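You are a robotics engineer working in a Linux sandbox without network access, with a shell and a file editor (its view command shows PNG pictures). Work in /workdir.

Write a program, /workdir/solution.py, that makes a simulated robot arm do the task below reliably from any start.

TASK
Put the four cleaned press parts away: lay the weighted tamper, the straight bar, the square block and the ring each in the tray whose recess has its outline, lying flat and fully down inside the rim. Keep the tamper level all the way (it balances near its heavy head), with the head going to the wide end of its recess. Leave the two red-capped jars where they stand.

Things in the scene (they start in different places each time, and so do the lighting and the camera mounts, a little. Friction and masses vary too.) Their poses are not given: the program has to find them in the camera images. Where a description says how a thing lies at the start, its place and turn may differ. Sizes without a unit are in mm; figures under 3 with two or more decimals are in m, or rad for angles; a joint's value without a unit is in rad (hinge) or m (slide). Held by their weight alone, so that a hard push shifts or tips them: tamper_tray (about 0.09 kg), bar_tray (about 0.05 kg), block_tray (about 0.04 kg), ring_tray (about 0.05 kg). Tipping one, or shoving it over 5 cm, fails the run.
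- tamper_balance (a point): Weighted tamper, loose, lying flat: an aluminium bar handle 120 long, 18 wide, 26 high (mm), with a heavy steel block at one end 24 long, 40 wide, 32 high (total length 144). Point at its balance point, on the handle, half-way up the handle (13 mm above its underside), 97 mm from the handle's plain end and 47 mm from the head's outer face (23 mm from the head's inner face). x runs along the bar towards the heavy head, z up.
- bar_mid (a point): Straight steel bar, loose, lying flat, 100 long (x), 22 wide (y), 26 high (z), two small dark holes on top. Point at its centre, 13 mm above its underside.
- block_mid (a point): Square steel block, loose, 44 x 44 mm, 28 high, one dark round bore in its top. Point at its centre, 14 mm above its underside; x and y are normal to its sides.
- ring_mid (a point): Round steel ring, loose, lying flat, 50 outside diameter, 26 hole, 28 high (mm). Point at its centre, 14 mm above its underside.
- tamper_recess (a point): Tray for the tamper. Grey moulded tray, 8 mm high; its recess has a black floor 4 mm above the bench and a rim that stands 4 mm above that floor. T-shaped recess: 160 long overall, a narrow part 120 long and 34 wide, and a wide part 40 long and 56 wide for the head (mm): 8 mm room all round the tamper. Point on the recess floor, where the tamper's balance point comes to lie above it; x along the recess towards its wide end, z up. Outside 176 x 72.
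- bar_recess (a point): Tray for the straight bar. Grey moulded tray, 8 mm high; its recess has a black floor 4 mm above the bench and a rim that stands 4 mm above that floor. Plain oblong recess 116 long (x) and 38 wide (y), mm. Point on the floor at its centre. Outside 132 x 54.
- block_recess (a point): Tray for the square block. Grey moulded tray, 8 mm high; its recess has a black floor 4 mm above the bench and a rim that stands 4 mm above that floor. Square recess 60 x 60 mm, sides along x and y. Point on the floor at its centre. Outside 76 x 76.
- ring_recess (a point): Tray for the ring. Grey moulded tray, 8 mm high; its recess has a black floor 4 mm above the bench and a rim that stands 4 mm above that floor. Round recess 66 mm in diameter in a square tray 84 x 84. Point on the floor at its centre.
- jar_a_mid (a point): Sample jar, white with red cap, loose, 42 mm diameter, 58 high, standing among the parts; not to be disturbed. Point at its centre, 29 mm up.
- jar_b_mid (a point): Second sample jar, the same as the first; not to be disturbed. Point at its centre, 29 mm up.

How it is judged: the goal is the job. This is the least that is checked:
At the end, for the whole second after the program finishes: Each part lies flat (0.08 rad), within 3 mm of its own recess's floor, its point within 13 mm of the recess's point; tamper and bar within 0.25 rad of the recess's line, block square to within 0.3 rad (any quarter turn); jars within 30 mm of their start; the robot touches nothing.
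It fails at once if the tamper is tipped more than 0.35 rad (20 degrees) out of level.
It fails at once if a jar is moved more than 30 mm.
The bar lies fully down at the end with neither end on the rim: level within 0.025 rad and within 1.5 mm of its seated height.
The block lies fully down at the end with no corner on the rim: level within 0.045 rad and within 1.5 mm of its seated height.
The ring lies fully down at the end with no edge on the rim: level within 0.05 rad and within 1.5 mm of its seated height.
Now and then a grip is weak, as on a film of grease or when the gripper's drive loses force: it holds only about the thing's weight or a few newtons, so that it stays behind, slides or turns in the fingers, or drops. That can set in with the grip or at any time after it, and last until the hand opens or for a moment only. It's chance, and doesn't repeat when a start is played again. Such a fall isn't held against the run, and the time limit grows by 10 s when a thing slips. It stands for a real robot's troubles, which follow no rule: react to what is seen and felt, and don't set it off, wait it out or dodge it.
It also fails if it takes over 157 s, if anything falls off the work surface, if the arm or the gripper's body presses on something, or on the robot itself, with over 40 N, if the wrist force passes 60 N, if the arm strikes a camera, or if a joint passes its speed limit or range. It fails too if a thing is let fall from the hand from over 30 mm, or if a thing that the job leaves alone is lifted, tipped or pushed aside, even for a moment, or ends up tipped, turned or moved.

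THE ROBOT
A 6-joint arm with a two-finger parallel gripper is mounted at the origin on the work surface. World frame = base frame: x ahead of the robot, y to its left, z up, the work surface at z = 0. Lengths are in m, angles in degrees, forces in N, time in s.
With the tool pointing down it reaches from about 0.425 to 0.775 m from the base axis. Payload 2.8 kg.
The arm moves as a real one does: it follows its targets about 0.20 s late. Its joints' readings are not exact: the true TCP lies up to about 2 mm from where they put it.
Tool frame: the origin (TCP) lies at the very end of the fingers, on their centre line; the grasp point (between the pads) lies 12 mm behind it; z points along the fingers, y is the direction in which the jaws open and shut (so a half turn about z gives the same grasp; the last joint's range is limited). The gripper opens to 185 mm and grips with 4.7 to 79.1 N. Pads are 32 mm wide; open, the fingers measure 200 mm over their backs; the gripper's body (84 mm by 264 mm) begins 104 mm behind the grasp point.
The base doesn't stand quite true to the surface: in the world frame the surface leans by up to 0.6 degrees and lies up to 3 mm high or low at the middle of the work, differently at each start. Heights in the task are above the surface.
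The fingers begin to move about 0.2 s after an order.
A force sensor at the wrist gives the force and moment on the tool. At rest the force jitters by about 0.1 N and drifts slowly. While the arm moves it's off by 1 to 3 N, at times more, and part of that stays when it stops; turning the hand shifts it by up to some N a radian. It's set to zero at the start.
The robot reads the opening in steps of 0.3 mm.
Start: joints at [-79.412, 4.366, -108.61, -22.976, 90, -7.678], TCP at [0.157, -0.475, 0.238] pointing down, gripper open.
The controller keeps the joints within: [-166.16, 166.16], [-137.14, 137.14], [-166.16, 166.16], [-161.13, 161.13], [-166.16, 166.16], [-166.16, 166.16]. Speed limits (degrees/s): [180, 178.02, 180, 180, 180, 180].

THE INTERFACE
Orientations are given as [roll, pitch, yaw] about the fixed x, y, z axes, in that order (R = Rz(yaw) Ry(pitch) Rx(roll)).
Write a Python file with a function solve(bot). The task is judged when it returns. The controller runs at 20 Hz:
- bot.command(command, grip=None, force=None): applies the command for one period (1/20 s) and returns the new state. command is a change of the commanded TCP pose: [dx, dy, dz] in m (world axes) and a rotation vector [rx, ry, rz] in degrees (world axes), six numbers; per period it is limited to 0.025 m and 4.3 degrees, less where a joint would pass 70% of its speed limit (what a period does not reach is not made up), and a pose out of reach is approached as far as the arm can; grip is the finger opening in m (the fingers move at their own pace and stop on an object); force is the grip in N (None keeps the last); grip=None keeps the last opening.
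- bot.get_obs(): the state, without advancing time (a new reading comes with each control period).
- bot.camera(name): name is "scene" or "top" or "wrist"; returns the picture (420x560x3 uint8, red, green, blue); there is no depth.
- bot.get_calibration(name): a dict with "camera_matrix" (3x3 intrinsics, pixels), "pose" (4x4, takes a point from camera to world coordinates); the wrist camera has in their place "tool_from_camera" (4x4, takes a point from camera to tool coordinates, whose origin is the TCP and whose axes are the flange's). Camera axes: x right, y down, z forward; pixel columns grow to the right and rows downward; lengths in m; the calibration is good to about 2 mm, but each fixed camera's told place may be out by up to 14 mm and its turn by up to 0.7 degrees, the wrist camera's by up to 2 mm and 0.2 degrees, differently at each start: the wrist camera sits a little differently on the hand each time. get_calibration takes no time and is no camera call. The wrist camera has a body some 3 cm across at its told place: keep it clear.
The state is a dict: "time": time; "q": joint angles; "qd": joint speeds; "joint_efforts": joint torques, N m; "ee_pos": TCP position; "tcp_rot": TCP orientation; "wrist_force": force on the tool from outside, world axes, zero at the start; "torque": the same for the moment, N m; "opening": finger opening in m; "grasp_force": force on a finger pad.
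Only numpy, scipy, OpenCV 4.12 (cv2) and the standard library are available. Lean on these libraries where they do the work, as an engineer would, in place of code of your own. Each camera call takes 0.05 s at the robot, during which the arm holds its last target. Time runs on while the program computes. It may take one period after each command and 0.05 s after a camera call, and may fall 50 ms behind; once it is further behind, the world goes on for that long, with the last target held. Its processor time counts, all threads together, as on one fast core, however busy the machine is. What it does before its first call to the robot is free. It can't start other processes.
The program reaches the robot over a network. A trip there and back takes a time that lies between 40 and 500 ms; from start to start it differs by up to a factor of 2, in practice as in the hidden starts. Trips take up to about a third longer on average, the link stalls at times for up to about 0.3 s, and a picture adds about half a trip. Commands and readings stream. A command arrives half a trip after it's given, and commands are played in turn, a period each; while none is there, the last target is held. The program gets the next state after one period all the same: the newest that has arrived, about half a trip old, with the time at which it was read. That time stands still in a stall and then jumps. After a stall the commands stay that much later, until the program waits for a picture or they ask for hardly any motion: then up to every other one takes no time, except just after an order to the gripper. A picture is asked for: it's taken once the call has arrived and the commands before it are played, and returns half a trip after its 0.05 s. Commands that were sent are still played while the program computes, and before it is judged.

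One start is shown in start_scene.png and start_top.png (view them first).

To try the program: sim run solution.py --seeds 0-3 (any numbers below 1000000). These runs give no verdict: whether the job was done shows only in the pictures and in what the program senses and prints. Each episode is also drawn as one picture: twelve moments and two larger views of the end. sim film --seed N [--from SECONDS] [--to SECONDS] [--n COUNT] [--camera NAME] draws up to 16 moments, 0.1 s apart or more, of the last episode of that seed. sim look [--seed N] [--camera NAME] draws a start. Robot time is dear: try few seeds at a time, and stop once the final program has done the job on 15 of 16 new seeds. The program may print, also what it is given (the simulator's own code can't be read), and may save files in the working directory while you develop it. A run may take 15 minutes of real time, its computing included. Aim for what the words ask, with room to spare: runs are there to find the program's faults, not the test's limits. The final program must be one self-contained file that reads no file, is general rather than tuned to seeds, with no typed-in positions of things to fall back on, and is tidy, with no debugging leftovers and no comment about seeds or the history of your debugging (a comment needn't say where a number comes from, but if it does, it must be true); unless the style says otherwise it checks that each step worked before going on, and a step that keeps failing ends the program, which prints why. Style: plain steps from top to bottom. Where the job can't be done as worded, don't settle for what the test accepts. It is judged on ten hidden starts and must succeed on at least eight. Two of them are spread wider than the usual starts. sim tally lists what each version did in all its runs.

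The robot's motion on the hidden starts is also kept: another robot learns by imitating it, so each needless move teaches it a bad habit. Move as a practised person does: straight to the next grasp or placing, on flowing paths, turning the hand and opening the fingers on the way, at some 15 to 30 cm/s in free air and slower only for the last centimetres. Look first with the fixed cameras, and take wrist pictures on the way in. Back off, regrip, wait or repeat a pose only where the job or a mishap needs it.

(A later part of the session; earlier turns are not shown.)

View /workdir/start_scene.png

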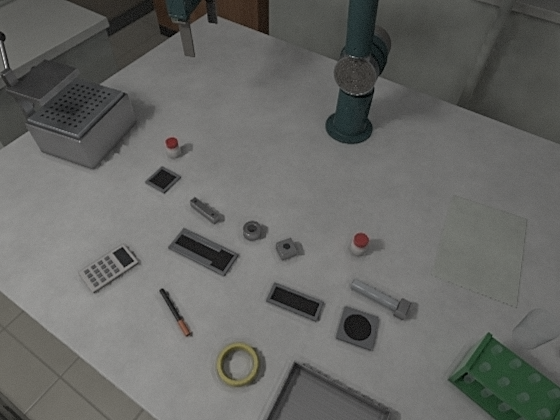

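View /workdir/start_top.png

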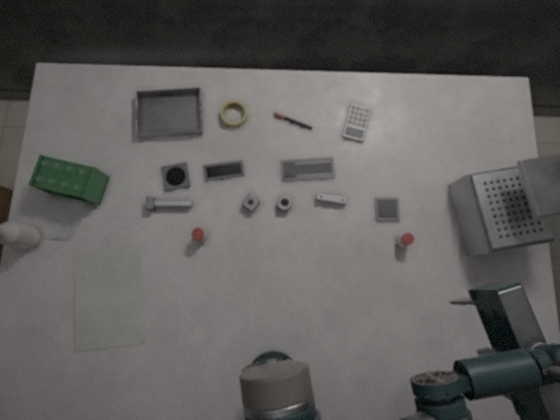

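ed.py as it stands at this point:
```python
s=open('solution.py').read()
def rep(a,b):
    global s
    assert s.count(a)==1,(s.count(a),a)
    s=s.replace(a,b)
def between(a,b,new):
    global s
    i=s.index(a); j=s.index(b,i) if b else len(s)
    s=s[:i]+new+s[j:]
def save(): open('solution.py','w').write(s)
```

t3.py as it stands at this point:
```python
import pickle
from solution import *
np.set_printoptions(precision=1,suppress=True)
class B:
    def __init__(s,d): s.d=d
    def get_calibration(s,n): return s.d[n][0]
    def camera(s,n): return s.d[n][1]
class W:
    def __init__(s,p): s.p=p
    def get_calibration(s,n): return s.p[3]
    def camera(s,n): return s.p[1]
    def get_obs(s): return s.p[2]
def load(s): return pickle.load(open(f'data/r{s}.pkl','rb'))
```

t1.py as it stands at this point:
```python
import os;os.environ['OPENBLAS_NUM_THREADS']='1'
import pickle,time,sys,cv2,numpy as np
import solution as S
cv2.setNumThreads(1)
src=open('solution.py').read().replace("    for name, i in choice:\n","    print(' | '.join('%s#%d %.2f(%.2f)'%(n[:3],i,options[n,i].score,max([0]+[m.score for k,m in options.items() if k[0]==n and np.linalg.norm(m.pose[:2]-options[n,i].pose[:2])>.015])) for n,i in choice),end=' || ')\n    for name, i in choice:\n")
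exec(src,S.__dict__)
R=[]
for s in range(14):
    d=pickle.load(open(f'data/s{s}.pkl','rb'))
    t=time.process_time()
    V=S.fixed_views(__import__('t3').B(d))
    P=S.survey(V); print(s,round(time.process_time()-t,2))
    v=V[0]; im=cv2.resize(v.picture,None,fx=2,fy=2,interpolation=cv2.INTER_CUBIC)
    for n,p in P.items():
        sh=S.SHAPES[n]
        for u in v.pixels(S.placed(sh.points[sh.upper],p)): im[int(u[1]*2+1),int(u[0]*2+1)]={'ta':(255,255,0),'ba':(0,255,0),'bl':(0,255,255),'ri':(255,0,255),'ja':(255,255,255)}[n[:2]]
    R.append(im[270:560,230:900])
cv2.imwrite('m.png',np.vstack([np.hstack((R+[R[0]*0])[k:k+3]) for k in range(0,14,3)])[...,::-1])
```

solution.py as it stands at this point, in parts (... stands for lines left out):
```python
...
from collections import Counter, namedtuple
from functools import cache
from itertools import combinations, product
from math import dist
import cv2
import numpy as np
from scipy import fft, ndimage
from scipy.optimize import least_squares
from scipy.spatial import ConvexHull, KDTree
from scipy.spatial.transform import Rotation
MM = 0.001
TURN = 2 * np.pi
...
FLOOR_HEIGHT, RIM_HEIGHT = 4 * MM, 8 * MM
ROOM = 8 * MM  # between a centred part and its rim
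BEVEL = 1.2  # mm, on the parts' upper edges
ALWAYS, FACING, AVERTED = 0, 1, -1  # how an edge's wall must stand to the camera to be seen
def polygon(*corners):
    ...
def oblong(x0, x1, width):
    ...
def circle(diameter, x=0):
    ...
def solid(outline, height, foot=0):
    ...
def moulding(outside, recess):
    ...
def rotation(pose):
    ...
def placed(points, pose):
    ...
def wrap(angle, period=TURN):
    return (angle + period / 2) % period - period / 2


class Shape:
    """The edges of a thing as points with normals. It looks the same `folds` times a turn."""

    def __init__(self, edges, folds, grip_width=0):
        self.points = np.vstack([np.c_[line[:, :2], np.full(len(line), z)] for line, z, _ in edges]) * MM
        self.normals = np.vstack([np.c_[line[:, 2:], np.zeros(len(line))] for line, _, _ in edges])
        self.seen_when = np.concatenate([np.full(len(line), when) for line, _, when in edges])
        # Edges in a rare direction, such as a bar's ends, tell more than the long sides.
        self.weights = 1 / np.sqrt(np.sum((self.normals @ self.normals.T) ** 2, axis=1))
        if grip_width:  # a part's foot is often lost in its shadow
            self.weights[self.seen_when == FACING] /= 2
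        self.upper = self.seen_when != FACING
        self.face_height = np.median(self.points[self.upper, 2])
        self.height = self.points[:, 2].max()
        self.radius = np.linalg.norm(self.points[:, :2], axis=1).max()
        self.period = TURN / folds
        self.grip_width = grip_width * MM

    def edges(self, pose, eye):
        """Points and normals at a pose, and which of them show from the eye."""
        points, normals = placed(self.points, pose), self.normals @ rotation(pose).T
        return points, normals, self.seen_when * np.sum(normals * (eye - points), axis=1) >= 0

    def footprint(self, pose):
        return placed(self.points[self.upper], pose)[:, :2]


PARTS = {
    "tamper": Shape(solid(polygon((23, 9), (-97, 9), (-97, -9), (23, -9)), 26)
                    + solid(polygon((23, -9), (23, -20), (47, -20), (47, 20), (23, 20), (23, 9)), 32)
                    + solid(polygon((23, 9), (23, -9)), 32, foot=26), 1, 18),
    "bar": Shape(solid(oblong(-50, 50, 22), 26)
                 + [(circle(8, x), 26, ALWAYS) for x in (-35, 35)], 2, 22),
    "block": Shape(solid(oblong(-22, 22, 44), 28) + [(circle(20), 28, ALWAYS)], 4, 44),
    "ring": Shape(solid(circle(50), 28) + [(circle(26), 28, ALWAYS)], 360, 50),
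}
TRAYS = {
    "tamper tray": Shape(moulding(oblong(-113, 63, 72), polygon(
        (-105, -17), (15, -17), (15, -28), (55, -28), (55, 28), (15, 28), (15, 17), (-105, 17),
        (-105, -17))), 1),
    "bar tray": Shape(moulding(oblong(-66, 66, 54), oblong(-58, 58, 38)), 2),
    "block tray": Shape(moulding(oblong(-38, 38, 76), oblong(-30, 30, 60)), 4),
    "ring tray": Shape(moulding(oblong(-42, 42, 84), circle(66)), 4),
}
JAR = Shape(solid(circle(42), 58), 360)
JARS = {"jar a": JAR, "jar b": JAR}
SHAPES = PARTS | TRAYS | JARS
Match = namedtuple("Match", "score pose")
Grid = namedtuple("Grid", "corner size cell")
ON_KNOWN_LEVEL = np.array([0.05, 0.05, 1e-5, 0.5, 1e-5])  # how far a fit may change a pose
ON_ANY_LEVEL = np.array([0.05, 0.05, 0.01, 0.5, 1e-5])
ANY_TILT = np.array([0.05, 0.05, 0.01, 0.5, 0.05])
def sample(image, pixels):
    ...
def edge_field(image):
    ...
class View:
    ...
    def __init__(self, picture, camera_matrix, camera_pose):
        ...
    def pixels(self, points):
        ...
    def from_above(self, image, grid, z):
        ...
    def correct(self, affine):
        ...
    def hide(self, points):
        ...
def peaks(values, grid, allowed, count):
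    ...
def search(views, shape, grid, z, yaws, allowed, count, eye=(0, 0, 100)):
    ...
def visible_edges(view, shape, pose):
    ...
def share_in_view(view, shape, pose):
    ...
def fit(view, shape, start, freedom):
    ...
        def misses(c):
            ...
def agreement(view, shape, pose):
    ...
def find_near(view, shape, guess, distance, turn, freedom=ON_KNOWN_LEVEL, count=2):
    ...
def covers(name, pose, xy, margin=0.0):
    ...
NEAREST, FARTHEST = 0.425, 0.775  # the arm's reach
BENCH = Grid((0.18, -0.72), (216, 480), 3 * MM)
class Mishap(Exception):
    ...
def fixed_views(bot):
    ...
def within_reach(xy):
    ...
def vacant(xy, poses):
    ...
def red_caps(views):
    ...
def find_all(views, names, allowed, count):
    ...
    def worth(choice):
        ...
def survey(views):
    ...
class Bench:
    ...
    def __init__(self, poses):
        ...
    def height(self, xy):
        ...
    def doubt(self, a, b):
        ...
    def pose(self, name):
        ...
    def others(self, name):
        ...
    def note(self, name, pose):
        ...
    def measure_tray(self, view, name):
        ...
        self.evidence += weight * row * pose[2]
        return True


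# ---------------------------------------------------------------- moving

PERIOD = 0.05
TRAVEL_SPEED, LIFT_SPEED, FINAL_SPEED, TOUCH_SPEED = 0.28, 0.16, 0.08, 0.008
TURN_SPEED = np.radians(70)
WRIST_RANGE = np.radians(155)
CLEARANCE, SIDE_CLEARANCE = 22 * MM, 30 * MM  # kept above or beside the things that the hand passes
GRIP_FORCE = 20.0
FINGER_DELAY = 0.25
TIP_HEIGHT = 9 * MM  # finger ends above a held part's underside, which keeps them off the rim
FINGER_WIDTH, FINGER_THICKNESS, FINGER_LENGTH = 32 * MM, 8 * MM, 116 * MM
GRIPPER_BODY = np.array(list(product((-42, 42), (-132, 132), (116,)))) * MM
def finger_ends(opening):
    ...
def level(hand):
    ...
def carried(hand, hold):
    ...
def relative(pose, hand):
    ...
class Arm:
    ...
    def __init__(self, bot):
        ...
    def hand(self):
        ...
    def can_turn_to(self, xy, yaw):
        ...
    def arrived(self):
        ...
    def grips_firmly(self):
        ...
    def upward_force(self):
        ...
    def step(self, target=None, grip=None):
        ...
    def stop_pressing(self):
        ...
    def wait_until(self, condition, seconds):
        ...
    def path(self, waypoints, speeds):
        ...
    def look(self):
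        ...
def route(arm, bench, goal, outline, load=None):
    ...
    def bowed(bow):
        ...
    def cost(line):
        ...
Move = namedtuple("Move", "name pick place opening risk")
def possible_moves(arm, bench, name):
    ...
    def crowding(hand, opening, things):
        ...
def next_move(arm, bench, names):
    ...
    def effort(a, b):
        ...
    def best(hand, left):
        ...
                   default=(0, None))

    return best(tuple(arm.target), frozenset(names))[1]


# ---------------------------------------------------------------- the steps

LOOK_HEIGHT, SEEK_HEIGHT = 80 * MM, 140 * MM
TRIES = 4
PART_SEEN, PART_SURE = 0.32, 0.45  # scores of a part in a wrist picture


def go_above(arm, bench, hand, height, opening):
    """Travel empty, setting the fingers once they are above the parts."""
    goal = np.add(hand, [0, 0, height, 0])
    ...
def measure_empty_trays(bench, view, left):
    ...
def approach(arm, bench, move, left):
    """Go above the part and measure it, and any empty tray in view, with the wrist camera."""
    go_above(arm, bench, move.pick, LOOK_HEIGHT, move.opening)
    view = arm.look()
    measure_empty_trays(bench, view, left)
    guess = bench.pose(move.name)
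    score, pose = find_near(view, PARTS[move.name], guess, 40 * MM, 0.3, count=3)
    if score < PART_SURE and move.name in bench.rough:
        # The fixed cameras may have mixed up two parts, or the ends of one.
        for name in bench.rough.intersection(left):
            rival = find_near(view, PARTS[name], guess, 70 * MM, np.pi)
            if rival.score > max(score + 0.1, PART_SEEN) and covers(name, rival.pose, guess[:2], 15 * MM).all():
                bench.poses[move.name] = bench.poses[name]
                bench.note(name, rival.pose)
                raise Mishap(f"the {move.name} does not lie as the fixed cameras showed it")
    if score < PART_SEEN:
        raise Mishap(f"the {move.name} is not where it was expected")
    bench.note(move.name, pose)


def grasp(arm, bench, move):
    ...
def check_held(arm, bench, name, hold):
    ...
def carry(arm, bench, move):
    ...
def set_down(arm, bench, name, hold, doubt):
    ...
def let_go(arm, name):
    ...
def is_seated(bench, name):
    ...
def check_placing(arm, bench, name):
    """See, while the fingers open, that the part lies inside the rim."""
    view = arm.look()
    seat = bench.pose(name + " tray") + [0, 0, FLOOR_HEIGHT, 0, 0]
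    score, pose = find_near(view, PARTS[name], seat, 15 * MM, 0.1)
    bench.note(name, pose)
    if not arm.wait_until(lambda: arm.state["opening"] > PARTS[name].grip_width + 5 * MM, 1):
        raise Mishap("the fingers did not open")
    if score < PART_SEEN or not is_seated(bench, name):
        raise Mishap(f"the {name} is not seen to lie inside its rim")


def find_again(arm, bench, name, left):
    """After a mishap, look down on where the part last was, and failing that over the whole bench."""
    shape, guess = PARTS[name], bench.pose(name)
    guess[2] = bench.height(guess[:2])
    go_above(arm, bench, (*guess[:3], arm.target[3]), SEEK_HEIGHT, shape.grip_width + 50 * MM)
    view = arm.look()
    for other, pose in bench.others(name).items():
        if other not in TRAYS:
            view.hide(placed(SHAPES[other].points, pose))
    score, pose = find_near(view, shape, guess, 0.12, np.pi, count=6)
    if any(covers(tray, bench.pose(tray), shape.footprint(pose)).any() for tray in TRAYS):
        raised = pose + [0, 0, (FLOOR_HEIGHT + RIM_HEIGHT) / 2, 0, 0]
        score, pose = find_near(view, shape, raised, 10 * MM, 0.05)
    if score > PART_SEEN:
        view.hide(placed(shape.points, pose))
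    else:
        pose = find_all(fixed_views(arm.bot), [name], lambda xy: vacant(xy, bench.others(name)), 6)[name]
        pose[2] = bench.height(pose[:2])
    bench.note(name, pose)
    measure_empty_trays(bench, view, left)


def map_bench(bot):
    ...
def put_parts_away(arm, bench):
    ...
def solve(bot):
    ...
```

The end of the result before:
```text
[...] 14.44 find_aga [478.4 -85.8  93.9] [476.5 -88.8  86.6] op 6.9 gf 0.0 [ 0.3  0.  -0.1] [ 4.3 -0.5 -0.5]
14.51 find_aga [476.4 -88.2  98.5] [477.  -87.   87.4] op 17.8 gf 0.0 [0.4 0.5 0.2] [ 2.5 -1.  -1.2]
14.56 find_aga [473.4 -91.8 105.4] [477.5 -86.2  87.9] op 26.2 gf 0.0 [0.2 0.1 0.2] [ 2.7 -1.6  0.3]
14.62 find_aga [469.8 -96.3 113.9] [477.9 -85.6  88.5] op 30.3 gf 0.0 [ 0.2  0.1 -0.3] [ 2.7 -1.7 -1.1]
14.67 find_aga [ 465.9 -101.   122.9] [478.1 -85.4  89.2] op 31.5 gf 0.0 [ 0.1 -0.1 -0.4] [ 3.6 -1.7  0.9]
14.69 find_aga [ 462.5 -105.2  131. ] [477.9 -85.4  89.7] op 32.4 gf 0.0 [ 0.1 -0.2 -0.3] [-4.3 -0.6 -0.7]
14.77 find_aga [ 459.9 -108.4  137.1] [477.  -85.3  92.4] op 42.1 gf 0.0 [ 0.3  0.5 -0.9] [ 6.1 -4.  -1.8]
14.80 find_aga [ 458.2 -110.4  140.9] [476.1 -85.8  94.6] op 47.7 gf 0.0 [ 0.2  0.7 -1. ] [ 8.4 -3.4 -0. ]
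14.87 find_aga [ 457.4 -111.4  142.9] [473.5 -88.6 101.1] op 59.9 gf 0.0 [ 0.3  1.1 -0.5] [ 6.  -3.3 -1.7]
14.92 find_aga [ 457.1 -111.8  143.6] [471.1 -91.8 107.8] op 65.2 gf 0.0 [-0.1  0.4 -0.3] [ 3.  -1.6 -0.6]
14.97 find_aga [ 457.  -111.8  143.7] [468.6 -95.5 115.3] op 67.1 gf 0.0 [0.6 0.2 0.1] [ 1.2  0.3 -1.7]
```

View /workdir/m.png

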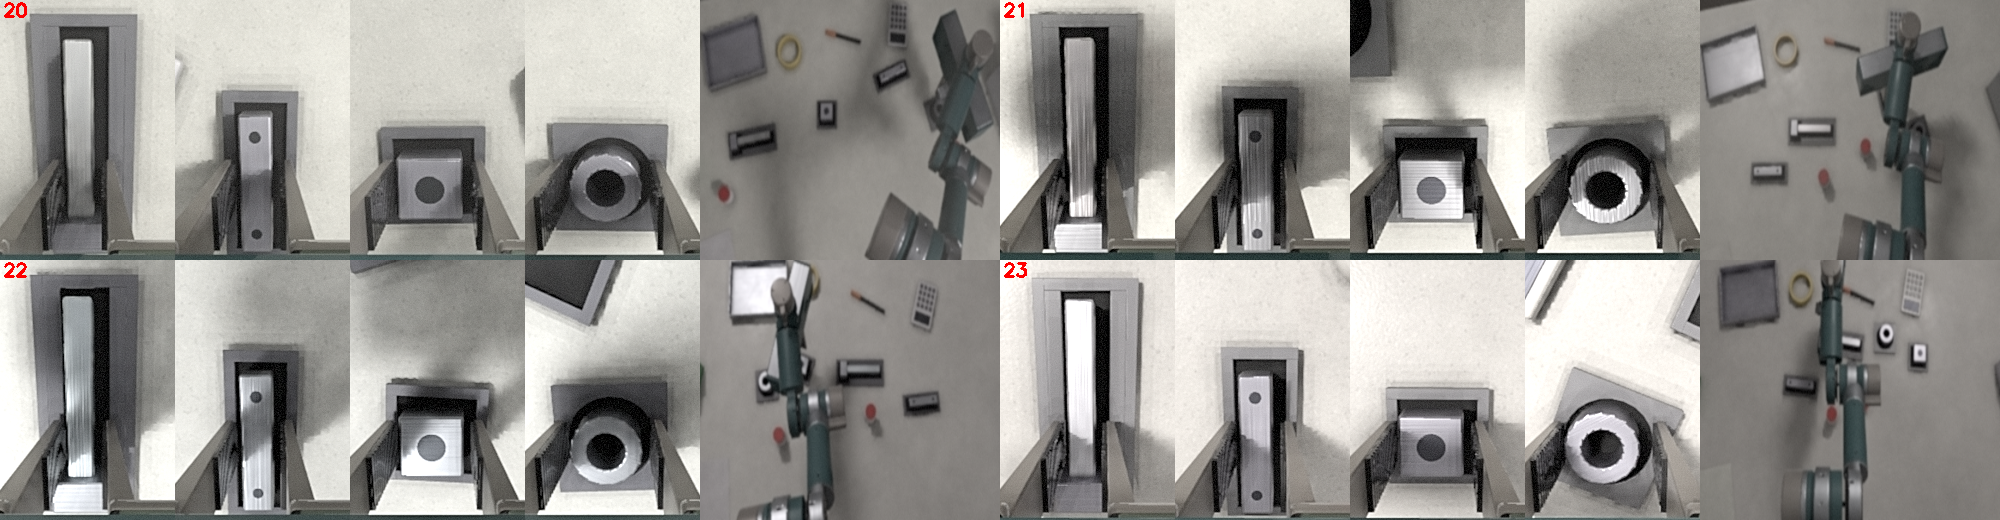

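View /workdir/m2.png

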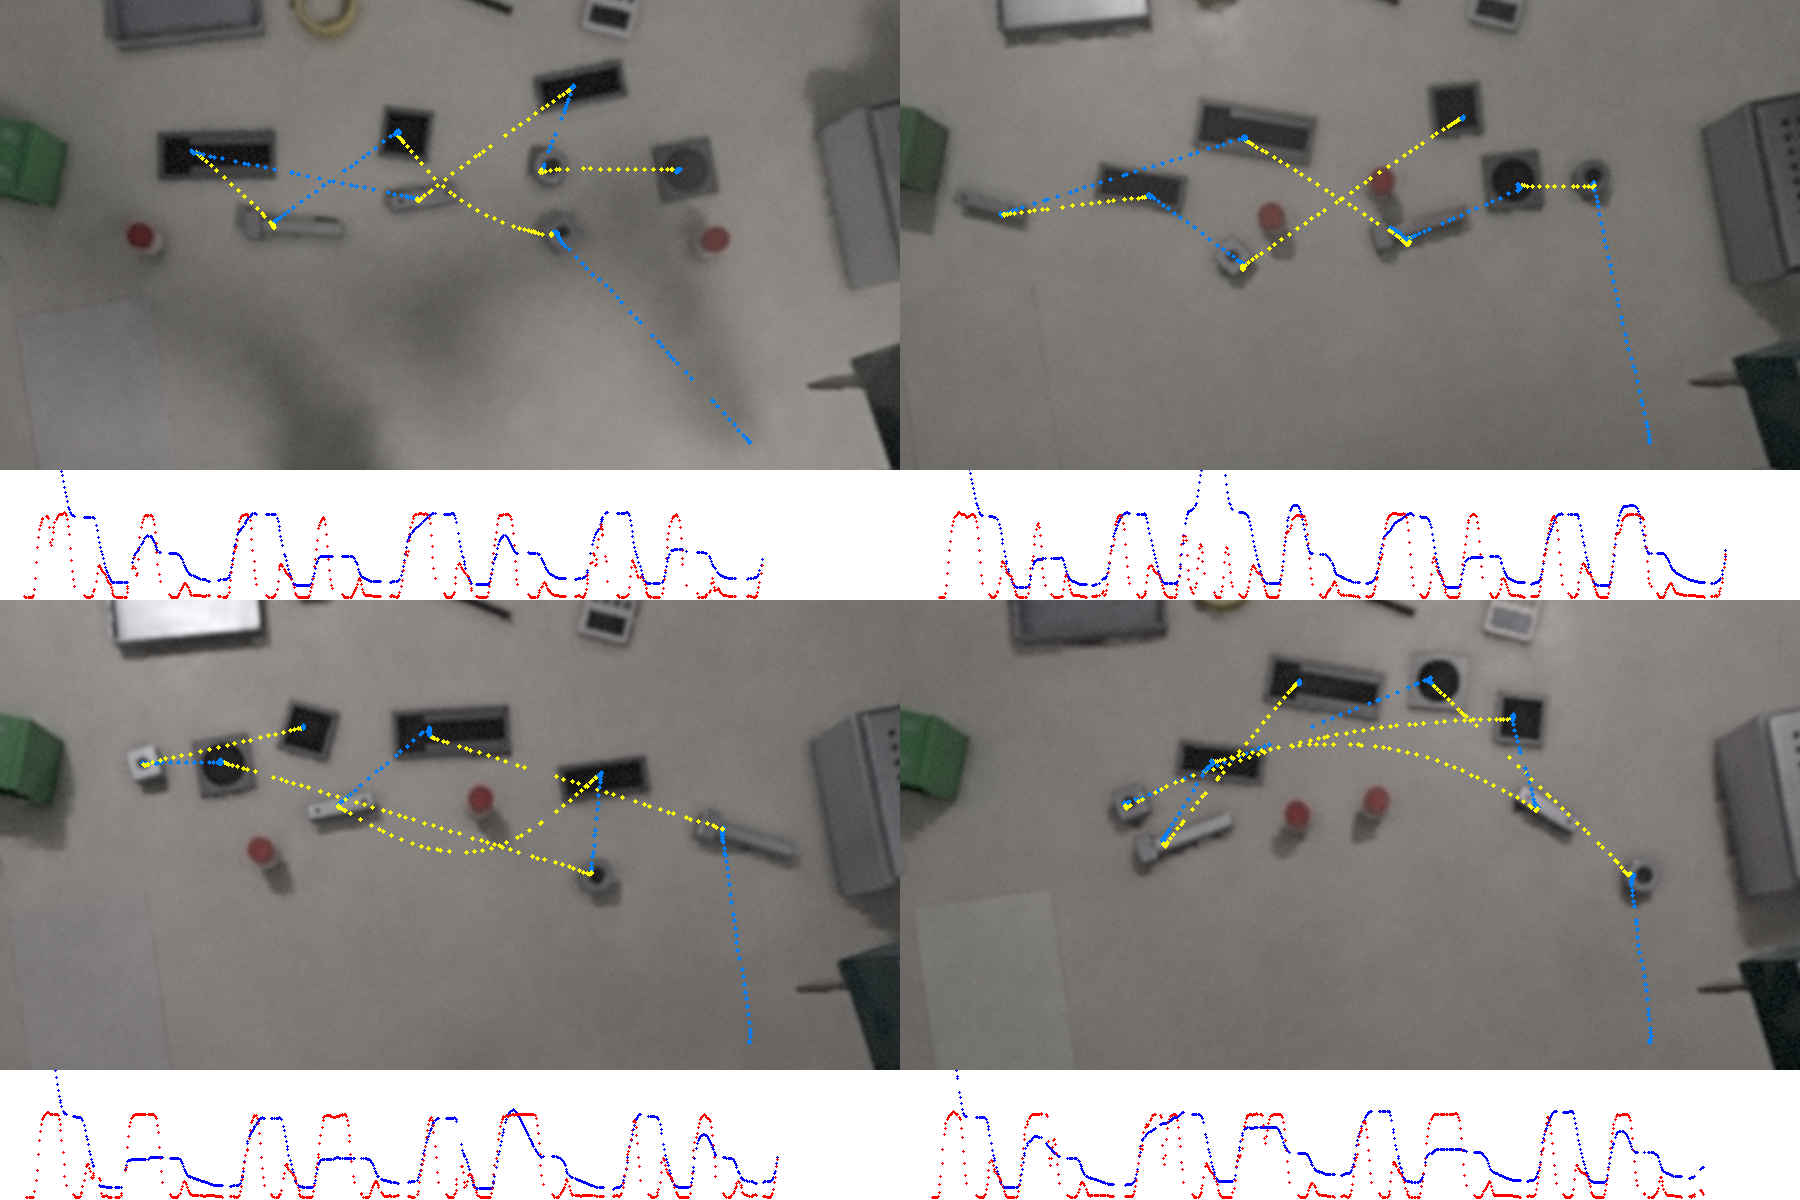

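```bash
cd /workdir; python3 - <<'E'
from ed import *
rep("shape.grip_width + 50 * MM)\n    view = arm.look()\n","SEEK_OPENING)\n    view = arm.look()\n    measure_empty_trays(bench, view, left)\n")
rep('''        if other not in TRAYS:
            view.hide(''','''        if other in TRAYS:  # the part may lie on one, so only its edges are left out
            for pixel in np.int32(visible_edges(view, TRAYS[other], pose)[1].round()):
                cv2.circle(view.clear, pixel.tolist(), 2, 0, cv2.FILLED)
        else:
            view.hide(''')
rep('''    if score > PART_SEEN:
        view.hide(placed(shape.points, pose))
    else:
''','''    if score < PART_SEEN:
''')
rep("    bench.note(name, pose)\n    measure_empty_trays(bench, view, left)\n","    bench.note(name, pose)\n")
rep("LOOK_HEIGHT, SEEK_HEIGHT = 80 * MM, 140 * MM\n","LOOK_HEIGHT = 80 * MM\nSEEK_HEIGHT, SEEK_OPENING = 140 * MM, 110 * MM  # for a wide view of a lost part\n")
rep("0.08, 0.008","0.08, 0.01")
save()
E
cat > t6.py <<'E'
from t3 import *
import solution as S
op=S.peaks
def pk(v,g,a,c):
    r=op(v,g,a,c)
    if S_red[0]: print(np.round([x[0] for x in op(v,g,a,3)]),end=' ')
    return r
S.peaks=pk; S_red=[0]
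for s in range(14):
    V=fixed_views(B(pickle.load(open(f'data/s{s}.pkl','rb')))); S_red[0]=1; red_caps(V); S_red[0]=0
print()
for s,k,tn in[(3,3,'tamper tray'),(3,3,'ring tray'),(3,8,'bar tray'),(0,5,'tamper tray'),(4,4,'block tray'),(4,17,'tamper tray')]:
    log,pics,calls=load(s); v=Arm(W(pics[k])).look()
    for c in calls:
        if c[0]==k and c[1] in TRAYS:
            for p in np.int32(visible_edges(v,TRAYS[c[1]],c[3])[1].round()): cv2.circle(v.clear,p.tolist(),2,0,-1)
    g=[c[3] for c in calls if c[0]==k and c[1]==(tn if k!=17 else 'tamper')][0]
    print(s,k,tn,{n:round(float(find_near(v,PARTS[n],g+[.01,.01,0,.5,0],.05,np.pi,count=6).score),2) for n in PARTS})
E
python3 t6.py; cat solution.py; awk 'length>120' solution.py
```

```text
[40. 36.  1.] [41. 39.  0.] [33. 28.  0.] [42. 39.  3.] [27. 24.  2.] [36. 36.  5.] [32. 28.  3.] [39. 38.  1.] [36. 24.  2.] [37. 34.  2.] [32. 32.  2.] [27. 26.  1.] [36. 34.  2.] [38. 37.  2.] 
3 3 tamper tray {'tamper': 0.31, 'bar': 0.11, 'block': 0.27, 'ring': 0.18}
3 3 ring tray {'tamper': 0.17, 'bar': 0.21, 'block': 0.21, 'ring': 0.15}
3 8 bar tray {'tamper': 0.2, 'bar': 0.25, 'block': 0.2, 'ring': 0.17}
0 5 tamper tray {'tamper': 0.17, 'bar': 0.13, 'block': 0.12, 'ring': 0.1}
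4 4 block tray {'tamper': 0.27, 'bar': 0.13, 'block': 0.69, 'ring': 0.28}
4 17 tamper tray {'tamper': 0.56, 'bar': 0.34, 'block': 0.23, 'ring': 0.12}
"""Put the tamper, the bar, the block and the ring away in their trays.

The fixed cameras give a rough map of the bench. Wrist pictures taken on the way in
correct it before each grasp and each placing, and a part is set down by touch.

A thing's pose is [x, y, z of its underside, yaw, pitch] and the hand's is
[x, y, z, yaw], in metres and radians.
"""
from collections import Counter, namedtuple
from functools import cache
from itertools import combinations, product
from math import dist

import cv2
import numpy as np
from scipy import fft, ndimage
from scipy.optimize import least_squares
from scipy.spatial import ConvexHull, KDTree
from scipy.spatial.transform import Rotation

MM = 0.001
TURN = 2 * np.pi

# ---------------------------------------------------------------- shapes

FLOOR_HEIGHT, RIM_HEIGHT = 4 * MM, 8 * MM
ROOM = 8 * MM  # between a centred part and its rim
BEVEL = 1.2  # mm, on the parts' upper edges
ALWAYS, FACING, AVERTED = 0, 1, -1  # how an edge's wall must stand to the camera to be seen


def polygon(*corners):
    """Rows of x, y (mm) and outward normal along a counter-clockwise chain of corners."""
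    rows = []
    for a, b in zip(np.array(corners, float), np.array(corners[1:], float)):
        length = np.linalg.norm(b - a)
        along = (b - a) / length
        for s in np.linspace(2, length - 2, round(length / 3)):
            rows.append([*(a + s * along), along[1], -along[0]])
    return np.array(rows)


def oblong(x0, x1, width):
    y = width / 2
    return polygon((x0, -y), (x1, -y), (x1, y), (x0, y), (x0, -y))


def circle(diameter, x=0):
    angles = np.linspace(0, TURN, max(diameter, 12), endpoint=False)
    normals = np.c_[np.cos(angles), np.sin(angles)]
    return np.c_[normals * diameter / 2 + [x, 0], normals]


def solid(outline, height, foot=0):
    top = np.c_[outline[:, :2] - BEVEL * outline[:, 2:], outline[:, 2:]]
    return [(top, height, ALWAYS), (outline, foot, FACING)]


def moulding(outside, recess):
    recess = recess * [1, 1, -1, -1]
    return [(outside, 8, AVERTED), (outside, 0, FACING), (recess, 8, AVERTED), (recess, 4, FACING)]


def rotation(pose):
    (cy, cp), (sy, sp) = np.cos(pose[3:]), np.sin(pose[3:])
    return np.array([[cy * cp, -sy, cy * sp], [sy * cp, cy, sy * sp], [-sp, 0, cp]])


def placed(points, pose):
    return points @ rotation(pose).T + pose[:3]


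def wrap(angle, period=TURN):
    return (angle + period / 2) % period - period / 2


class Shape:
    """The edges of a thing as points with normals. It looks the same `folds` times a turn."""

    def __init__(self, edges, folds, grip_width=0):
        self.points = np.vstack([np.c_[line[:, :2], np.full(len(line), z)] for line, z, _ in edges]) * MM
        self.normals = np.vstack([np.c_[line[:, 2:], np.zeros(len(line))] for line, _, _ in edges])
        self.seen_when = np.concatenate([np.full(len(line), when) for line, _, when in edges])
        # Edges in a rare direction, such as a bar's ends, tell more than the long sides.
        self.weights = 1 / np.sqrt(np.sum((self.normals @ self.normals.T) ** 2, axis=1))
        if grip_width:  # a part's foot is often lost in its shadow
            self.weights[self.seen_when == FACING] /= 2
        self.upper = self.seen_when != FACING
        self.face_height = np.median(self.points[self.upper, 2])
        self.height = self.points[:, 2].max()
        self.radius = np.linalg.norm(self.points[:, :2], axis=1).max()
        self.period = TURN / folds
        self.grip_width = grip_width * MM

    def edges(self, pose, eye):
        """Points and normals at a pose, and which of them show from the eye."""
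        points, normals = placed(self.points, pose), self.normals @ rotation(pose).T
        return points, normals, self.seen_when * np.sum(normals * (eye - points), axis=1) >= 0

    def footprint(self, pose):
        return placed(self.points[self.upper], pose)[:, :2]


PARTS = {
    "tamper": Shape(solid(polygon((23, 9), (-97, 9), (-97, -9), (23, -9)), 26)
                    + solid(polygon((23, -9), (23, -20), (47, -20), (47, 20), (23, 20), (23, 9)), 32)
                    + solid(polygon((23, 9), (23, -9)), 32, foot=26), 1, 18),
    "bar": Shape(solid(oblong(-50, 50, 22), 26)
                 + [(circle(8, x), 26, ALWAYS) for x in (-35, 35)], 2, 22),
    "block": Shape(solid(oblong(-22, 22, 44), 28) + [(circle(20), 28, ALWAYS)], 4, 44),
    "ring": Shape(solid(circle(50), 28) + [(circle(26), 28, ALWAYS)], 360, 50),
}
TRAYS = {
    "tamper tray": Shape(moulding(oblong(-113, 63, 72), polygon(
        (-105, -17), (15, -17), (15, -28), (55, -28), (55, 28), (15, 28), (15, 17), (-105, 17),
        (-105, -17))), 1),
    "bar tray": Shape(moulding(oblong(-66, 66, 54), oblong(-58, 58, 38)), 2),
    "block tray": Shape(moulding(oblong(-38, 38, 76), oblong(-30, 30, 60)), 4),
    "ring tray": Shape(moulding(oblong(-42, 42, 84), circle(66)), 4),
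}
JAR = Shape(solid(circle(42), 58), 360)
JARS = {"jar a": JAR, "jar b": JAR}
SHAPES = PARTS | TRAYS | JARS


# ---------------------------------------------------------------- seeing

Match = namedtuple("Match", "score pose")
Grid = namedtuple("Grid", "corner size cell")
ON_KNOWN_LEVEL = np.array([0.05, 0.05, 1e-5, 0.5, 1e-5])  # how far a fit may change a pose
ON_ANY_LEVEL = np.array([0.05, 0.05, 0.01, 0.5, 1e-5])
ANY_TILT = np.array([0.05, 0.05, 0.01, 0.5, 0.05])


def sample(image, pixels):
    pixels = np.float32(pixels)
    return cv2.remap(image, pixels.reshape(len(pixels), -1, 2), None, cv2.INTER_LINEAR).reshape(pixels.shape[:-1])


def edge_field(image):
    """Edges as complex numbers of doubled angle, so that it is all one which side is darker."""
    gradient = (cv2.Scharr(image, cv2.CV_32F, 1, 0) + 1j * cv2.Scharr(image, cv2.CV_32F, 0, 1)) / 32
    size = np.abs(gradient) + 1e-6
    return gradient ** 2 / (size * (size + 0.12))


class View:
    """A picture, where it was taken from, and which of its pixels are not hidden."""

    def __init__(self, picture, camera_matrix, camera_pose):
        self.picture = picture
        self.grey = cv2.GaussianBlur(np.sqrt(picture.mean(axis=2, dtype=np.float32) + 10), None, 0.7)
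        self.clear = np.ones(self.grey.shape, np.float32)
        self.projection = np.array(camera_matrix) @ np.linalg.inv(camera_pose)[:3]
        self.eye = np.array(camera_pose)[:3, 3]

    def pixels(self, points):
        p = points @ self.projection[:, :3].T + self.projection[:, 3]
        return p[:, :2] / p[:, 2:]

    def from_above(self, image, grid, z):
        """The image laid out on a level grid at height z."""
        to_world = [[grid.cell, 0, grid.corner[0]], [0, grid.cell, grid.corner[1]], [0, 0, z], [0, 0, 1]]
        return cv2.warpPerspective(image, self.projection @ to_world, grid.size,
                                   flags=cv2.INTER_LINEAR | cv2.WARP_INVERSE_MAP)

    def correct(self, affine):
        """Allow for a camera that sees the place xy at affine @ [x, y, 1]."""
        correction = np.eye(4)
        correction[:2, [0, 1, 3]] = affine
        self.projection = self.projection @ correction

    def hide(self, points):
        hull = cv2.convexHull(np.int32(self.pixels(points).round()))
        cv2.fillConvexPoly(self.clear, hull, 0)
        cv2.polylines(self.clear, [hull], True, 0, 3)


def peaks(values, grid, allowed, count):
    """The highest local maxima at allowed places, each as value, place and index."""
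    rows, columns = np.nonzero((values == cv2.dilate(values, np.ones((5, 5)))) & (values > 0))
    xy = np.c_[columns, rows] * grid.cell + grid.corner
    heights = values[rows, columns] * allowed(xy)
    return [(heights[i], xy[i], (rows[i], columns[i])) for i in np.argsort(-heights)[:count] if heights[i] > 0]


def search(views, shape, grid, z, yaws, allowed, count, eye=(0, 0, 100)):
    """The poses on the grid at which the shape, seen from `eye` relative to it, lies best on the edges."""
    z_face = z + shape.face_height
    spectrum = fft.fft2(sum(edge_field(view.from_above(view.grey, grid, z_face))
                            * (cv2.erode(view.from_above(view.clear, grid, z_face), None) > 0.99)
                            for view in views))
    best, best_yaw = np.zeros((2, *spectrum.shape), np.float32)
    for yaw in yaws:
        points, normals, seen = shape.edges(np.array([0, 0, 0, yaw, 0]), eye)
        rays = points - eye
        on_face = eye + rays * (shape.face_height - eye[2]) / rays[:, 2:]
        columns, rows = np.int32(np.round(on_face[:, :2] / grid.cell)).T
        template = np.zeros(spectrum.shape, np.complex64)
        np.add.at(template, (-rows, -columns), seen * shape.weights / (normals @ [1, 1j, 0]) ** 2)
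        score = fft.ifft2(spectrum * fft.fft2(template)).real
        best_yaw[score > best] = yaw
        best = np.maximum(best, score)
    return [np.array([*xy, z, best_yaw[index], 0]) for _, xy, index in peaks(best, grid, allowed, count)]


def visible_edges(view, shape, pose):
    """Which of the shape's points the view can see, their pixels and their normals in the picture."""
    points, normals, seen = shape.edges(pose, view.eye)
    pixels = view.pixels(points)
    across = (view.pixels(points + MM * np.cross(normals, rotation(pose)[:, 2])) - pixels) @ [[0, 1], [-1, 0]]
    across /= np.linalg.norm(across, axis=1, keepdims=True)
    seen &= sample(view.clear, pixels) > 0.99
    return seen, pixels[seen], across[seen]


def share_in_view(view, shape, pose):
    return np.mean(sample(view.clear, view.pixels(placed(shape.points, pose))))


def fit(view, shape, start, freedom):
    """Pull the shape's edges on to the picture's. The score, up to 1, says how well they agree."""
    change = np.zeros(5)
    for reach in (3, 2, 1.5, 1.5):
        seen, pixels, across = visible_edges(view, shape, start + change * freedom)
        points = shape.points[seen]
        if len(points) < 20:
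            return Match(0.0, start)
        steps = np.linspace(-reach, reach, 25)
        line = pixels[:, None] + steps[:, None] * across[:, None]
        slope = np.abs(sample(view.grey, line + 0.7 * across[:, None])
                       - sample(view.grey, line - 0.7 * across[:, None]))
        slope *= np.exp(-0.5 * (steps / reach) ** 2)
        step, strength = steps[slope.argmax(axis=1)], slope.max(axis=1)
        found = pixels + step[:, None] * across
        weight = 2 * strength / (strength + 0.3) / (1 + (step / reach) ** 2)

        def misses(c):
            offset = view.pixels(placed(points, start + c * freedom)) - found
            return np.concatenate([weight * np.sum(offset * across, axis=1), c])

        change = least_squares(misses, change, method="lm", ftol=0.01).x
    pose = start + change * freedom
    return Match(agreement(view, shape, pose), pose)


def agreement(view, shape, pose):
    seen, pixels, across = visible_edges(view, shape, pose)
    if len(pixels) < 20:
        return 0.0
    over, along = (np.abs(sample(view.grey, pixels + d) - sample(view.grey, pixels - d))
                   for d in (across, across @ [[0, 1], [-1, 0]]))
    return np.average((over - along) / (over + along + 0.2), weights=shape.weights[seen])


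def find_near(view, shape, guess, distance, turn, freedom=ON_KNOWN_LEVEL, count=2):
    """The best match within a distance and a turn of the guess, nearer ones being preferred."""
    cell = 2 * MM
    cells = fft.next_fast_len(round(2 * (distance + shape.radius) / cell) + 6)
    grid = Grid(guess[:2] - cells // 2 * cell, (cells, cells), cell)
    step = 2 * cell / shape.radius
    steps = round(min(turn, shape.period / 2) / step)
    starts = search([view], shape, grid, guess[2], guess[3] + step * np.arange(-steps, steps + 1),
                    lambda xy: np.linalg.norm(xy - guess[:2], axis=1) < distance, count, view.eye - guess[:3])
    starts.append(guess)
    # Long sides match almost as well when slid along, so the ends get two more chances.
    starts += [np.append(placed(np.array([slide, 0, 0]), starts[0]), starts[0][3:]) for slide in (-4 * MM, 4 * MM)]
    return max((fit(view, shape, start, freedom) for start in starts),
               key=lambda match: match.score - 0.06 * dist(match.pose[:2], guess[:2]) / distance)


def covers(name, pose, xy, margin=0.0):
    """Which of the points lie within the thing's convex outline, widened by the margin."""
    sides = ConvexHull(SHAPES[name].footprint(pose)).equations
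    return (np.atleast_2d(xy) @ sides[:, :2].T + sides[:, 2]).max(axis=1) < margin


# ---------------------------------------------------------------- the map from the fixed cameras

NEAREST, FARTHEST = 0.425, 0.775  # the arm's reach
BENCH = Grid((0.18, -0.72), (216, 480), 3 * MM)


class Mishap(Exception):
    """A step did not work."""


def fixed_views(bot):
    """The two fixed cameras' views, shifted so that they meet half-way on the bench."""
    calibrations = {name: bot.get_calibration(name) for name in ("top", "scene")}
    views = [View(bot.camera(name), c["camera_matrix"], c["pose"]) for name, c in calibrations.items()]
    xy = np.indices(BENCH.size).T * BENCH.cell + BENCH.corner
    edges = [fft.fft2(edge_field(view.from_above(view.grey, BENCH, 6 * MM)) * within_reach(xy)) for view in views]
    overlap = fft.fftshift(fft.ifft2(edges[0] * edges[1].conj()).real)
    shifts = Grid(-np.array(BENCH.size) / 2 * BENCH.cell, BENCH.size, BENCH.cell)
    _, shift, _ = peaks(overlap, shifts, lambda d: np.linalg.norm(d, axis=1) < 80 * MM, 1)[0]
    for view, share in zip(views, (0.5, -0.5)):
        view.correct(np.c_[np.eye(2), share * shift])
    return views


def within_reach(xy):
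    radius = np.linalg.norm(xy, axis=-1)
    return (radius > NEAREST - 0.05) & (radius < FARTHEST + 0.02)


def vacant(xy, poses):
    """Which of the points are in reach and on none of the things."""
    return within_reach(xy) & ~np.any([covers(name, pose, xy, 10 * MM) for name, pose in poses.items()], axis=0)


def red_caps(views):
    """Where the two reddest cap-sized patches within reach stand."""
    redness = sum(view.from_above(np.float32(view.picture @ [1, -1.5, 0.5]), BENCH, JAR.height - 3 * MM)
                  for view in views) / len(views)
    redness = cv2.GaussianBlur(redness - np.median(redness), None, 12 * MM / BENCH.cell)
    caps = [xy for value, xy, _ in peaks(redness, BENCH, within_reach, 2) if value > 12]
    if len(caps) < 2:
< truncated lines 326-496 >
...ow / window.sum(), axis=0, mode="nearest")

    def look(self):
        """A wrist picture with the hand masked out. Its pose is only known once the arm has caught up."""
        if not self.wait_until(self.arrived, 1.5):  # at the end of its reach
            self.target = self.hand()
        picture = self.bot.camera("wrist")
        self.state = self.bot.get_obs()
        calibration = self.bot.get_calibration("wrist")
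        tool = np.eye(4)
        tool[:3, :3] = Rotation.from_euler("xyz", self.state["tcp_rot"], degrees=True).as_matrix()
        tool[:3, 3] = self.state["ee_pos"]
        view = View(picture, calibration["camera_matrix"], tool @ calibration["tool_from_camera"])
        x, y = FINGER_WIDTH / 2 + 2 * MM, self.state["opening"] / 2
        boxes = [((-x, x), (sign * y, sign * (y + 1.5 * FINGER_THICKNESS)), (0, -FINGER_LENGTH)) for sign in (-1, 1)]
        boxes.append(((-0.05, x + 2 * MM), (-0.14, 0.14), (4 * MM - FINGER_LENGTH,)))
        for box in boxes:
            view.hide(np.array(list(product(*box))) @ tool[:3, :3].T + tool[:3, 3])
        return view


def route(arm, bench, goal, outline, load=None):
    """Targets that take the hand up and then to the goal, clear of the things on the way.

    The outline is that of the fingers and their load. A load stays low: it curves
    round a jar, where that is hardly longer, rather than pass over it.
    """
    along = np.linspace(0, 1, 30)
    straight = arm.target + along[:, None] * (goal - arm.target)
    sideways = np.outer(np.sin(np.pi * along), [arm.target[1] - goal[1], goal[0] - arm.target[0], 0, 0])
    end_radii = np.linalg.norm(straight[[0, -1], :2], axis=1)
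    inner, outer = min(NEAREST + 0.01, *end_radii), max(FARTHEST - 0.07, *end_radii)
    obstacles = [(KDTree(SHAPES[name].footprint(pose)), pose[2] + SHAPES[name].height)
                 for name, pose in bench.others(load).items()]

    def bowed(bow):
        line = straight + bow * sideways
        radius = np.linalg.norm(line[:, :2], axis=1, keepdims=True)
        line[:, :2] *= np.clip(radius, inner, outer) / radius
        swept = np.array([placed(outline, level(hand))[:, :2] for hand in line])
        ground = bench.height(line[:, :2]) + RIM_HEIGHT
        for footprint, top in obstacles:
            near = np.isfinite(footprint.query(swept, distance_upper_bound=SIDE_CLEARANCE)[0]).any(axis=1)
            ground[near] = np.maximum(ground[near], top)
        lowest = np.maximum(line[:, 2], ground + CLEARANCE + (TIP_HEIGHT if load else 0))
        crest = np.sort(ConvexHull(np.vstack([np.c_[along, lowest], [0.5, -1]])).vertices)[:-1]
        line[:, 2] = np.interp(along, along[crest], lowest[crest])
        return line

    def cost(line):
        return np.linalg.norm(np.diff(line[:, :3], axis=0), axis=1).sum() + 1.2 * line[:, 2].max()

    line = min(map(bowed, np.linspace(-0.24, 0.24, 9) if load else [0]), key=cost)
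    return arm.path(line, [LIFT_SPEED] + [TRAVEL_SPEED] * (len(line) - 1))


# ---------------------------------------------------------------- choosing the next move

Move = namedtuple("Move", "name pick place opening risk")


def possible_moves(arm, bench, name):
    """The ways to take a part and lay it down, each with a penalty in seconds for crowding."""
    shape, part, tray = PARTS[name], bench.pose(name), bench.pose(name + " tray")
    footprints = {other: SHAPES[other].footprint(pose) for other, pose in bench.others(name).items()}
    everything = KDTree(np.vstack(list(footprints.values())))
    standing = KDTree(np.vstack([points for other, points in footprints.items() if other not in TRAYS]))

    def crowding(hand, opening, things):
        gap = things.query(placed(finger_ends(opening), level(hand))[:, :2])[0].min()
        # Past the ends of the row of known things the bench is not known to be clear.
        body = placed(GRIPPER_BODY, level(hand))[:, 1]
        overhang = max(0, body.max() - everything.maxes[1], everything.mins[1] - body.min())
        return max(0, 3 - gap / (5 * MM)) ** 2 + 5 * overhang

    if name == "ring":
        yaws, turns = arm.target[3] + np.radians(np.arange(-120, 121, 15)), np.radians([-45, 0, 45])
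    else:
        yaws = wrap(part[3]) + min(shape.period, np.pi) * np.arange(-5, 6)
        turns = wrap(tray[3] - part[3], shape.period) + shape.period * np.arange(-1, 2)
    moves = []
    for yaw, turn in product(yaws, turns):
        if arm.can_turn_to(part, yaw) and arm.can_turn_to(tray, yaw + turn):
            pick, place = (*part[:3], yaw), (*tray[:3], yaw + turn)
            risk, opening = min((crowding(pick, shape.grip_width + spare, everything) + penalty,
                                 shape.grip_width + spare) for spare, penalty in ((24 * MM, 0), (12 * MM, 2)))
            moves.append(Move(name, pick, place, opening, risk + crowding(place, shape.grip_width, standing)))
    if not moves:
        raise Mishap(f"the wrist cannot turn the {name} into its tray")
    return moves


def next_move(arm, bench, names):
    """The first move of the shortest way to put the named parts away."""
    moves = {name: possible_moves(arm, bench, name) for name in names}

    def effort(a, b):
        return dist(a[:2], b[:2]) / TRAVEL_SPEED + 0.7 * abs(a[3] - b[3]) / TURN_SPEED

    @cache
    def best(hand, left):
        return min(((effort(hand, move.pick) + effort(move.pick, move.place) + move.risk
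                     + best(move.place, left - {name})[0], move) for name in left for move in moves[name]),
                   default=(0, None))

    return best(tuple(arm.target), frozenset(names))[1]


# ---------------------------------------------------------------- the steps

LOOK_HEIGHT = 80 * MM
SEEK_HEIGHT, SEEK_OPENING = 140 * MM, 110 * MM  # for a wide view of a lost part
TRIES = 4
PART_SEEN, PART_SURE = 0.32, 0.45  # scores of a part in a wrist picture


def go_above(arm, bench, hand, height, opening):
    """Travel empty, setting the fingers once they are above the parts."""
    goal = np.add(hand, [0, 0, height, 0])
    for target in route(arm, bench, goal, finger_ends(max(opening, arm.state["opening"]))):
        free = target[2] > bench.height(target[:2]) + 40 * MM
        arm.step(target, grip=opening if free else None)


def measure_empty_trays(bench, view, left):
    for tray in (name + " tray" for name in left):
        if share_in_view(view, TRAYS[tray], bench.pose(tray)) > 0.6:
            bench.measure_tray(view, tray)


def approach(arm, bench, move, left):
    """Go above the part and measure it, and any empty tray in view, with the wrist camera."""
    go_above(arm, bench, move.pick, LOOK_HEIGHT, move.opening)
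    view = arm.look()
    measure_empty_trays(bench, view, left)
    guess = bench.pose(move.name)
    score, pose = find_near(view, PARTS[move.name], guess, 40 * MM, 0.3, count=3)
    if score < PART_SURE and move.name in bench.rough:
        # The fixed cameras may have mixed up two parts, or the ends of one.
        for name in bench.rough.intersection(left):
            rival = find_near(view, PARTS[name], guess, 70 * MM, np.pi)
            if rival.score > max(score + 0.1, PART_SEEN) and covers(name, rival.pose, guess[:2], 15 * MM).all():
                bench.poses[move.name] = bench.poses[name]
                bench.note(name, rival.pose)
                raise Mishap(f"the {move.name} does not lie as the fixed cameras showed it")
    if score < PART_SEEN:
        raise Mishap(f"the {move.name} is not where it was expected")
    bench.note(move.name, pose)


def grasp(arm, bench, move):
    """Close the fingers on the part's balance point."""
    shape, part = PARTS[move.name], bench.pose(move.name)
    yaw = move.pick[3] + wrap(part[3] - move.pick[3], min(shape.period, np.pi))
    above, down = ([*part[:2], part[2] + z, yaw] for z in (shape.height + 20 * MM, TIP_HEIGHT))
    unloaded = arm.upward_force()
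    for target in arm.path([above, down], [LIFT_SPEED, FINAL_SPEED]):
        arm.step(target, grip=0.0 if target[2] < down[2] + 0.5 * MM else None)
        if arm.upward_force() > unloaded + 10:
            arm.stop_pressing()
            raise Mishap(f"the fingers met something on the way down to the {move.name}")
    if not arm.wait_until(arm.grips_firmly, 1.5):
        raise Mishap(f"no firm grip on the {move.name}")
    if not arm.wait_until(lambda: abs(arm.state["opening"] - shape.grip_width) < 3 * MM, 0.5):
        raise Mishap(f"the fingers closed to {arm.state['opening'] / MM:.0f} mm, not the {move.name}'s width")


def check_held(arm, bench, name, hold):
    """Keep track of the part while the fingers have it, and notice when they lose it."""
    if arm.state["opening"] < PARTS[name].grip_width - 5 * MM:
        raise Mishap(f"the {name} slipped out of the fingers")
    bench.poses[name] = carried(arm.hand(), hold) * [1, 1, 0, 1, 0]


def carry(arm, bench, move):
    """Bring the part over its tray and measure both.

    Returns the part's pose relative to the hand, and by how much its height may be out.
    """
    name, shape, tray = move.name, PARTS[move.name], move.name + " tray"
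    grasped_at, support = arm.hand(), bench.poses[name][2]
    hold = relative(bench.pose(name), grasped_at)
    hold[3] = np.pi * round(hold[3] / np.pi) if shape.period > np.pi else 0  # the jaws square it up
    outline = np.vstack([finger_ends(shape.grip_width), placed(shape.points[::5], hold)])
    goal = np.array([*bench.pose(tray)[:3], move.place[3]])
    slackened = False
    for target in route(arm, bench, goal, outline, name):
        arm.step(target)
        check_held(arm, bench, name, hold)
        slackened |= not arm.grips_firmly()

    view = arm.look()
    check_held(arm, bench, name, hold)
    score, pose = find_near(view, shape, carried(arm.hand(), hold), 15 * MM, 0)
    view.hide(placed(shape.points, pose))
    bench.measure_tray(view, tray)
    seen = relative(pose, arm.hand())
    may_have_sagged = slackened or score < PART_SEEN or abs(seen[0] - hold[0]) > 3 * MM
    if score >= PART_SEEN:
        hold = seen
    hold[2] = bench.height(grasped_at[:2]) + support - grasped_at[2]
    doubt = 2 * MM + 2 * bench.doubt(grasped_at[:2], goal[:2]) + support
    return hold, doubt + (12 * MM if may_have_sagged else 0)


def set_down(arm, bench, name, hold, doubt):
    """Lower the part into the recess until the floor takes its weight."""
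    tray = bench.pose(name + " tray")
    yaw = arm.target[3] + wrap(tray[3] - hold[3] - arm.target[3], PARTS[name].period)
    seat = np.array([*tray[:3], yaw]) + [0, 0, FLOOR_HEIGHT, 0]
    seat[:3] -= rotation(level(seat)) @ hold[:3]
    hanging = arm.upward_force()
    heights = np.minimum([doubt + 10 * MM, doubt, -doubt - 8 * MM], arm.target[2] - seat[2])
    for target in arm.path([seat + [0, 0, z, 0] for z in heights], [FINAL_SPEED, FINAL_SPEED, TOUCH_SPEED]):
        arm.step(target)
        check_held(arm, bench, name, hold)
        # A part that has sagged in the fingers touches early, and is eased level first.
        early = arm.hand()[2] > seat[2] + 8 * MM
        if arm.upward_force() > hanging + (10 if early else 3):
            arm.stop_pressing()
            return
    raise Mishap(f"the {name} was not felt to meet the floor of its recess")


def let_go(arm, name):
    arm.step(grip=max(arm.state["opening"] + 6 * MM, PARTS[name].grip_width + 14 * MM))
    for _ in range(round(FINGER_DELAY / PERIOD)):
        arm.step()


def is_seated(bench, name):
    """Whether the part lies clear of the rim all round."""
    shape, pose, seat = PARTS[name], bench.pose(name), bench.pose(name + " tray")
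    seat[3] = pose[3] + wrap(seat[3] - pose[3], shape.period)
    offset = np.linalg.norm(shape.footprint(pose) - shape.footprint(seat), axis=1).max()
    return offset < ROOM - 2 * MM and name + " tray" not in bench.rough


def check_placing(arm, bench, name):
    """See, while the fingers open, that the part lies inside the rim."""
    view = arm.look()
    seat = bench.pose(name + " tray") + [0, 0, FLOOR_HEIGHT, 0, 0]
    score, pose = find_near(view, PARTS[name], seat, 15 * MM, 0.1)
    bench.note(name, pose)
    if not arm.wait_until(lambda: arm.state["opening"] > PARTS[name].grip_width + 5 * MM, 1):
        raise Mishap("the fingers did not open")
    if score < PART_SEEN or not is_seated(bench, name):
        raise Mishap(f"the {name} is not seen to lie inside its rim")


def find_again(arm, bench, name, left):
    """After a mishap, look down on where the part last was, and failing that over the whole bench."""
    shape, guess = PARTS[name], bench.pose(name)
    guess[2] = bench.height(guess[:2])
    go_above(arm, bench, (*guess[:3], arm.target[3]), SEEK_HEIGHT, SEEK_OPENING)
    view = arm.look()
    measure_empty_trays(bench, view, left)
    for other, pose in bench.others(name).items():
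        if other in TRAYS:  # the part may lie on one, so only its edges are left out
            for pixel in np.int32(visible_edges(view, TRAYS[other], pose)[1].round()):
                cv2.circle(view.clear, pixel.tolist(), 2, 0, cv2.FILLED)
        else:
            view.hide(placed(SHAPES[other].points, pose))
    score, pose = find_near(view, shape, guess, 0.12, np.pi, count=6)
    if any(covers(tray, bench.pose(tray), shape.footprint(pose)).any() for tray in TRAYS):
        raised = pose + [0, 0, (FLOOR_HEIGHT + RIM_HEIGHT) / 2, 0, 0]
        score, pose = find_near(view, shape, raised, 10 * MM, 0.05)
    if score < PART_SEEN:
        pose = find_all(fixed_views(arm.bot), [name], lambda xy: vacant(xy, bench.others(name)), 6)[name]
        pose[2] = bench.height(pose[:2])
    bench.note(name, pose)


def map_bench(bot):
    for tries_left in reversed(range(TRIES)):
        try:
            return Bench(survey(fixed_views(bot)))
        except Mishap:
            if not tries_left:
                raise


def put_parts_away(arm, bench):
    left, mishaps = list(PARTS), Counter()
    while left:
        move = next_move(arm, bench, [name for name in left if mishaps[name]] or left)
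        try:
            approach(arm, bench, move, left)
            grasp(arm, bench, move)
            hold, doubt = carry(arm, bench, move)
            set_down(arm, bench, move.name, hold, doubt)
            let_go(arm, move.name)
            check_placing(arm, bench, move.name)
        except Mishap as mishap:
            mishaps[move.name] += 1
            print(f"Try {mishaps[move.name]} of {TRIES} failed: {mishap}.")
            let_go(arm, move.name)
            if mishaps[move.name] == TRIES:
                raise
            find_again(arm, bench, move.name, left)
        if is_seated(bench, move.name):
            left.remove(move.name)


def solve(bot):
    arm = Arm(bot)
    try:
        put_parts_away(arm, map_bench(bot))
    except Mishap as mishap:
        print(f"Giving up: {mishap}.")
        return
    for target in arm.path([arm.target + [0, 0, 50 * MM, 0]], [LIFT_SPEED]):
        arm.step(target)
    print("All four parts lie in their trays.")
```

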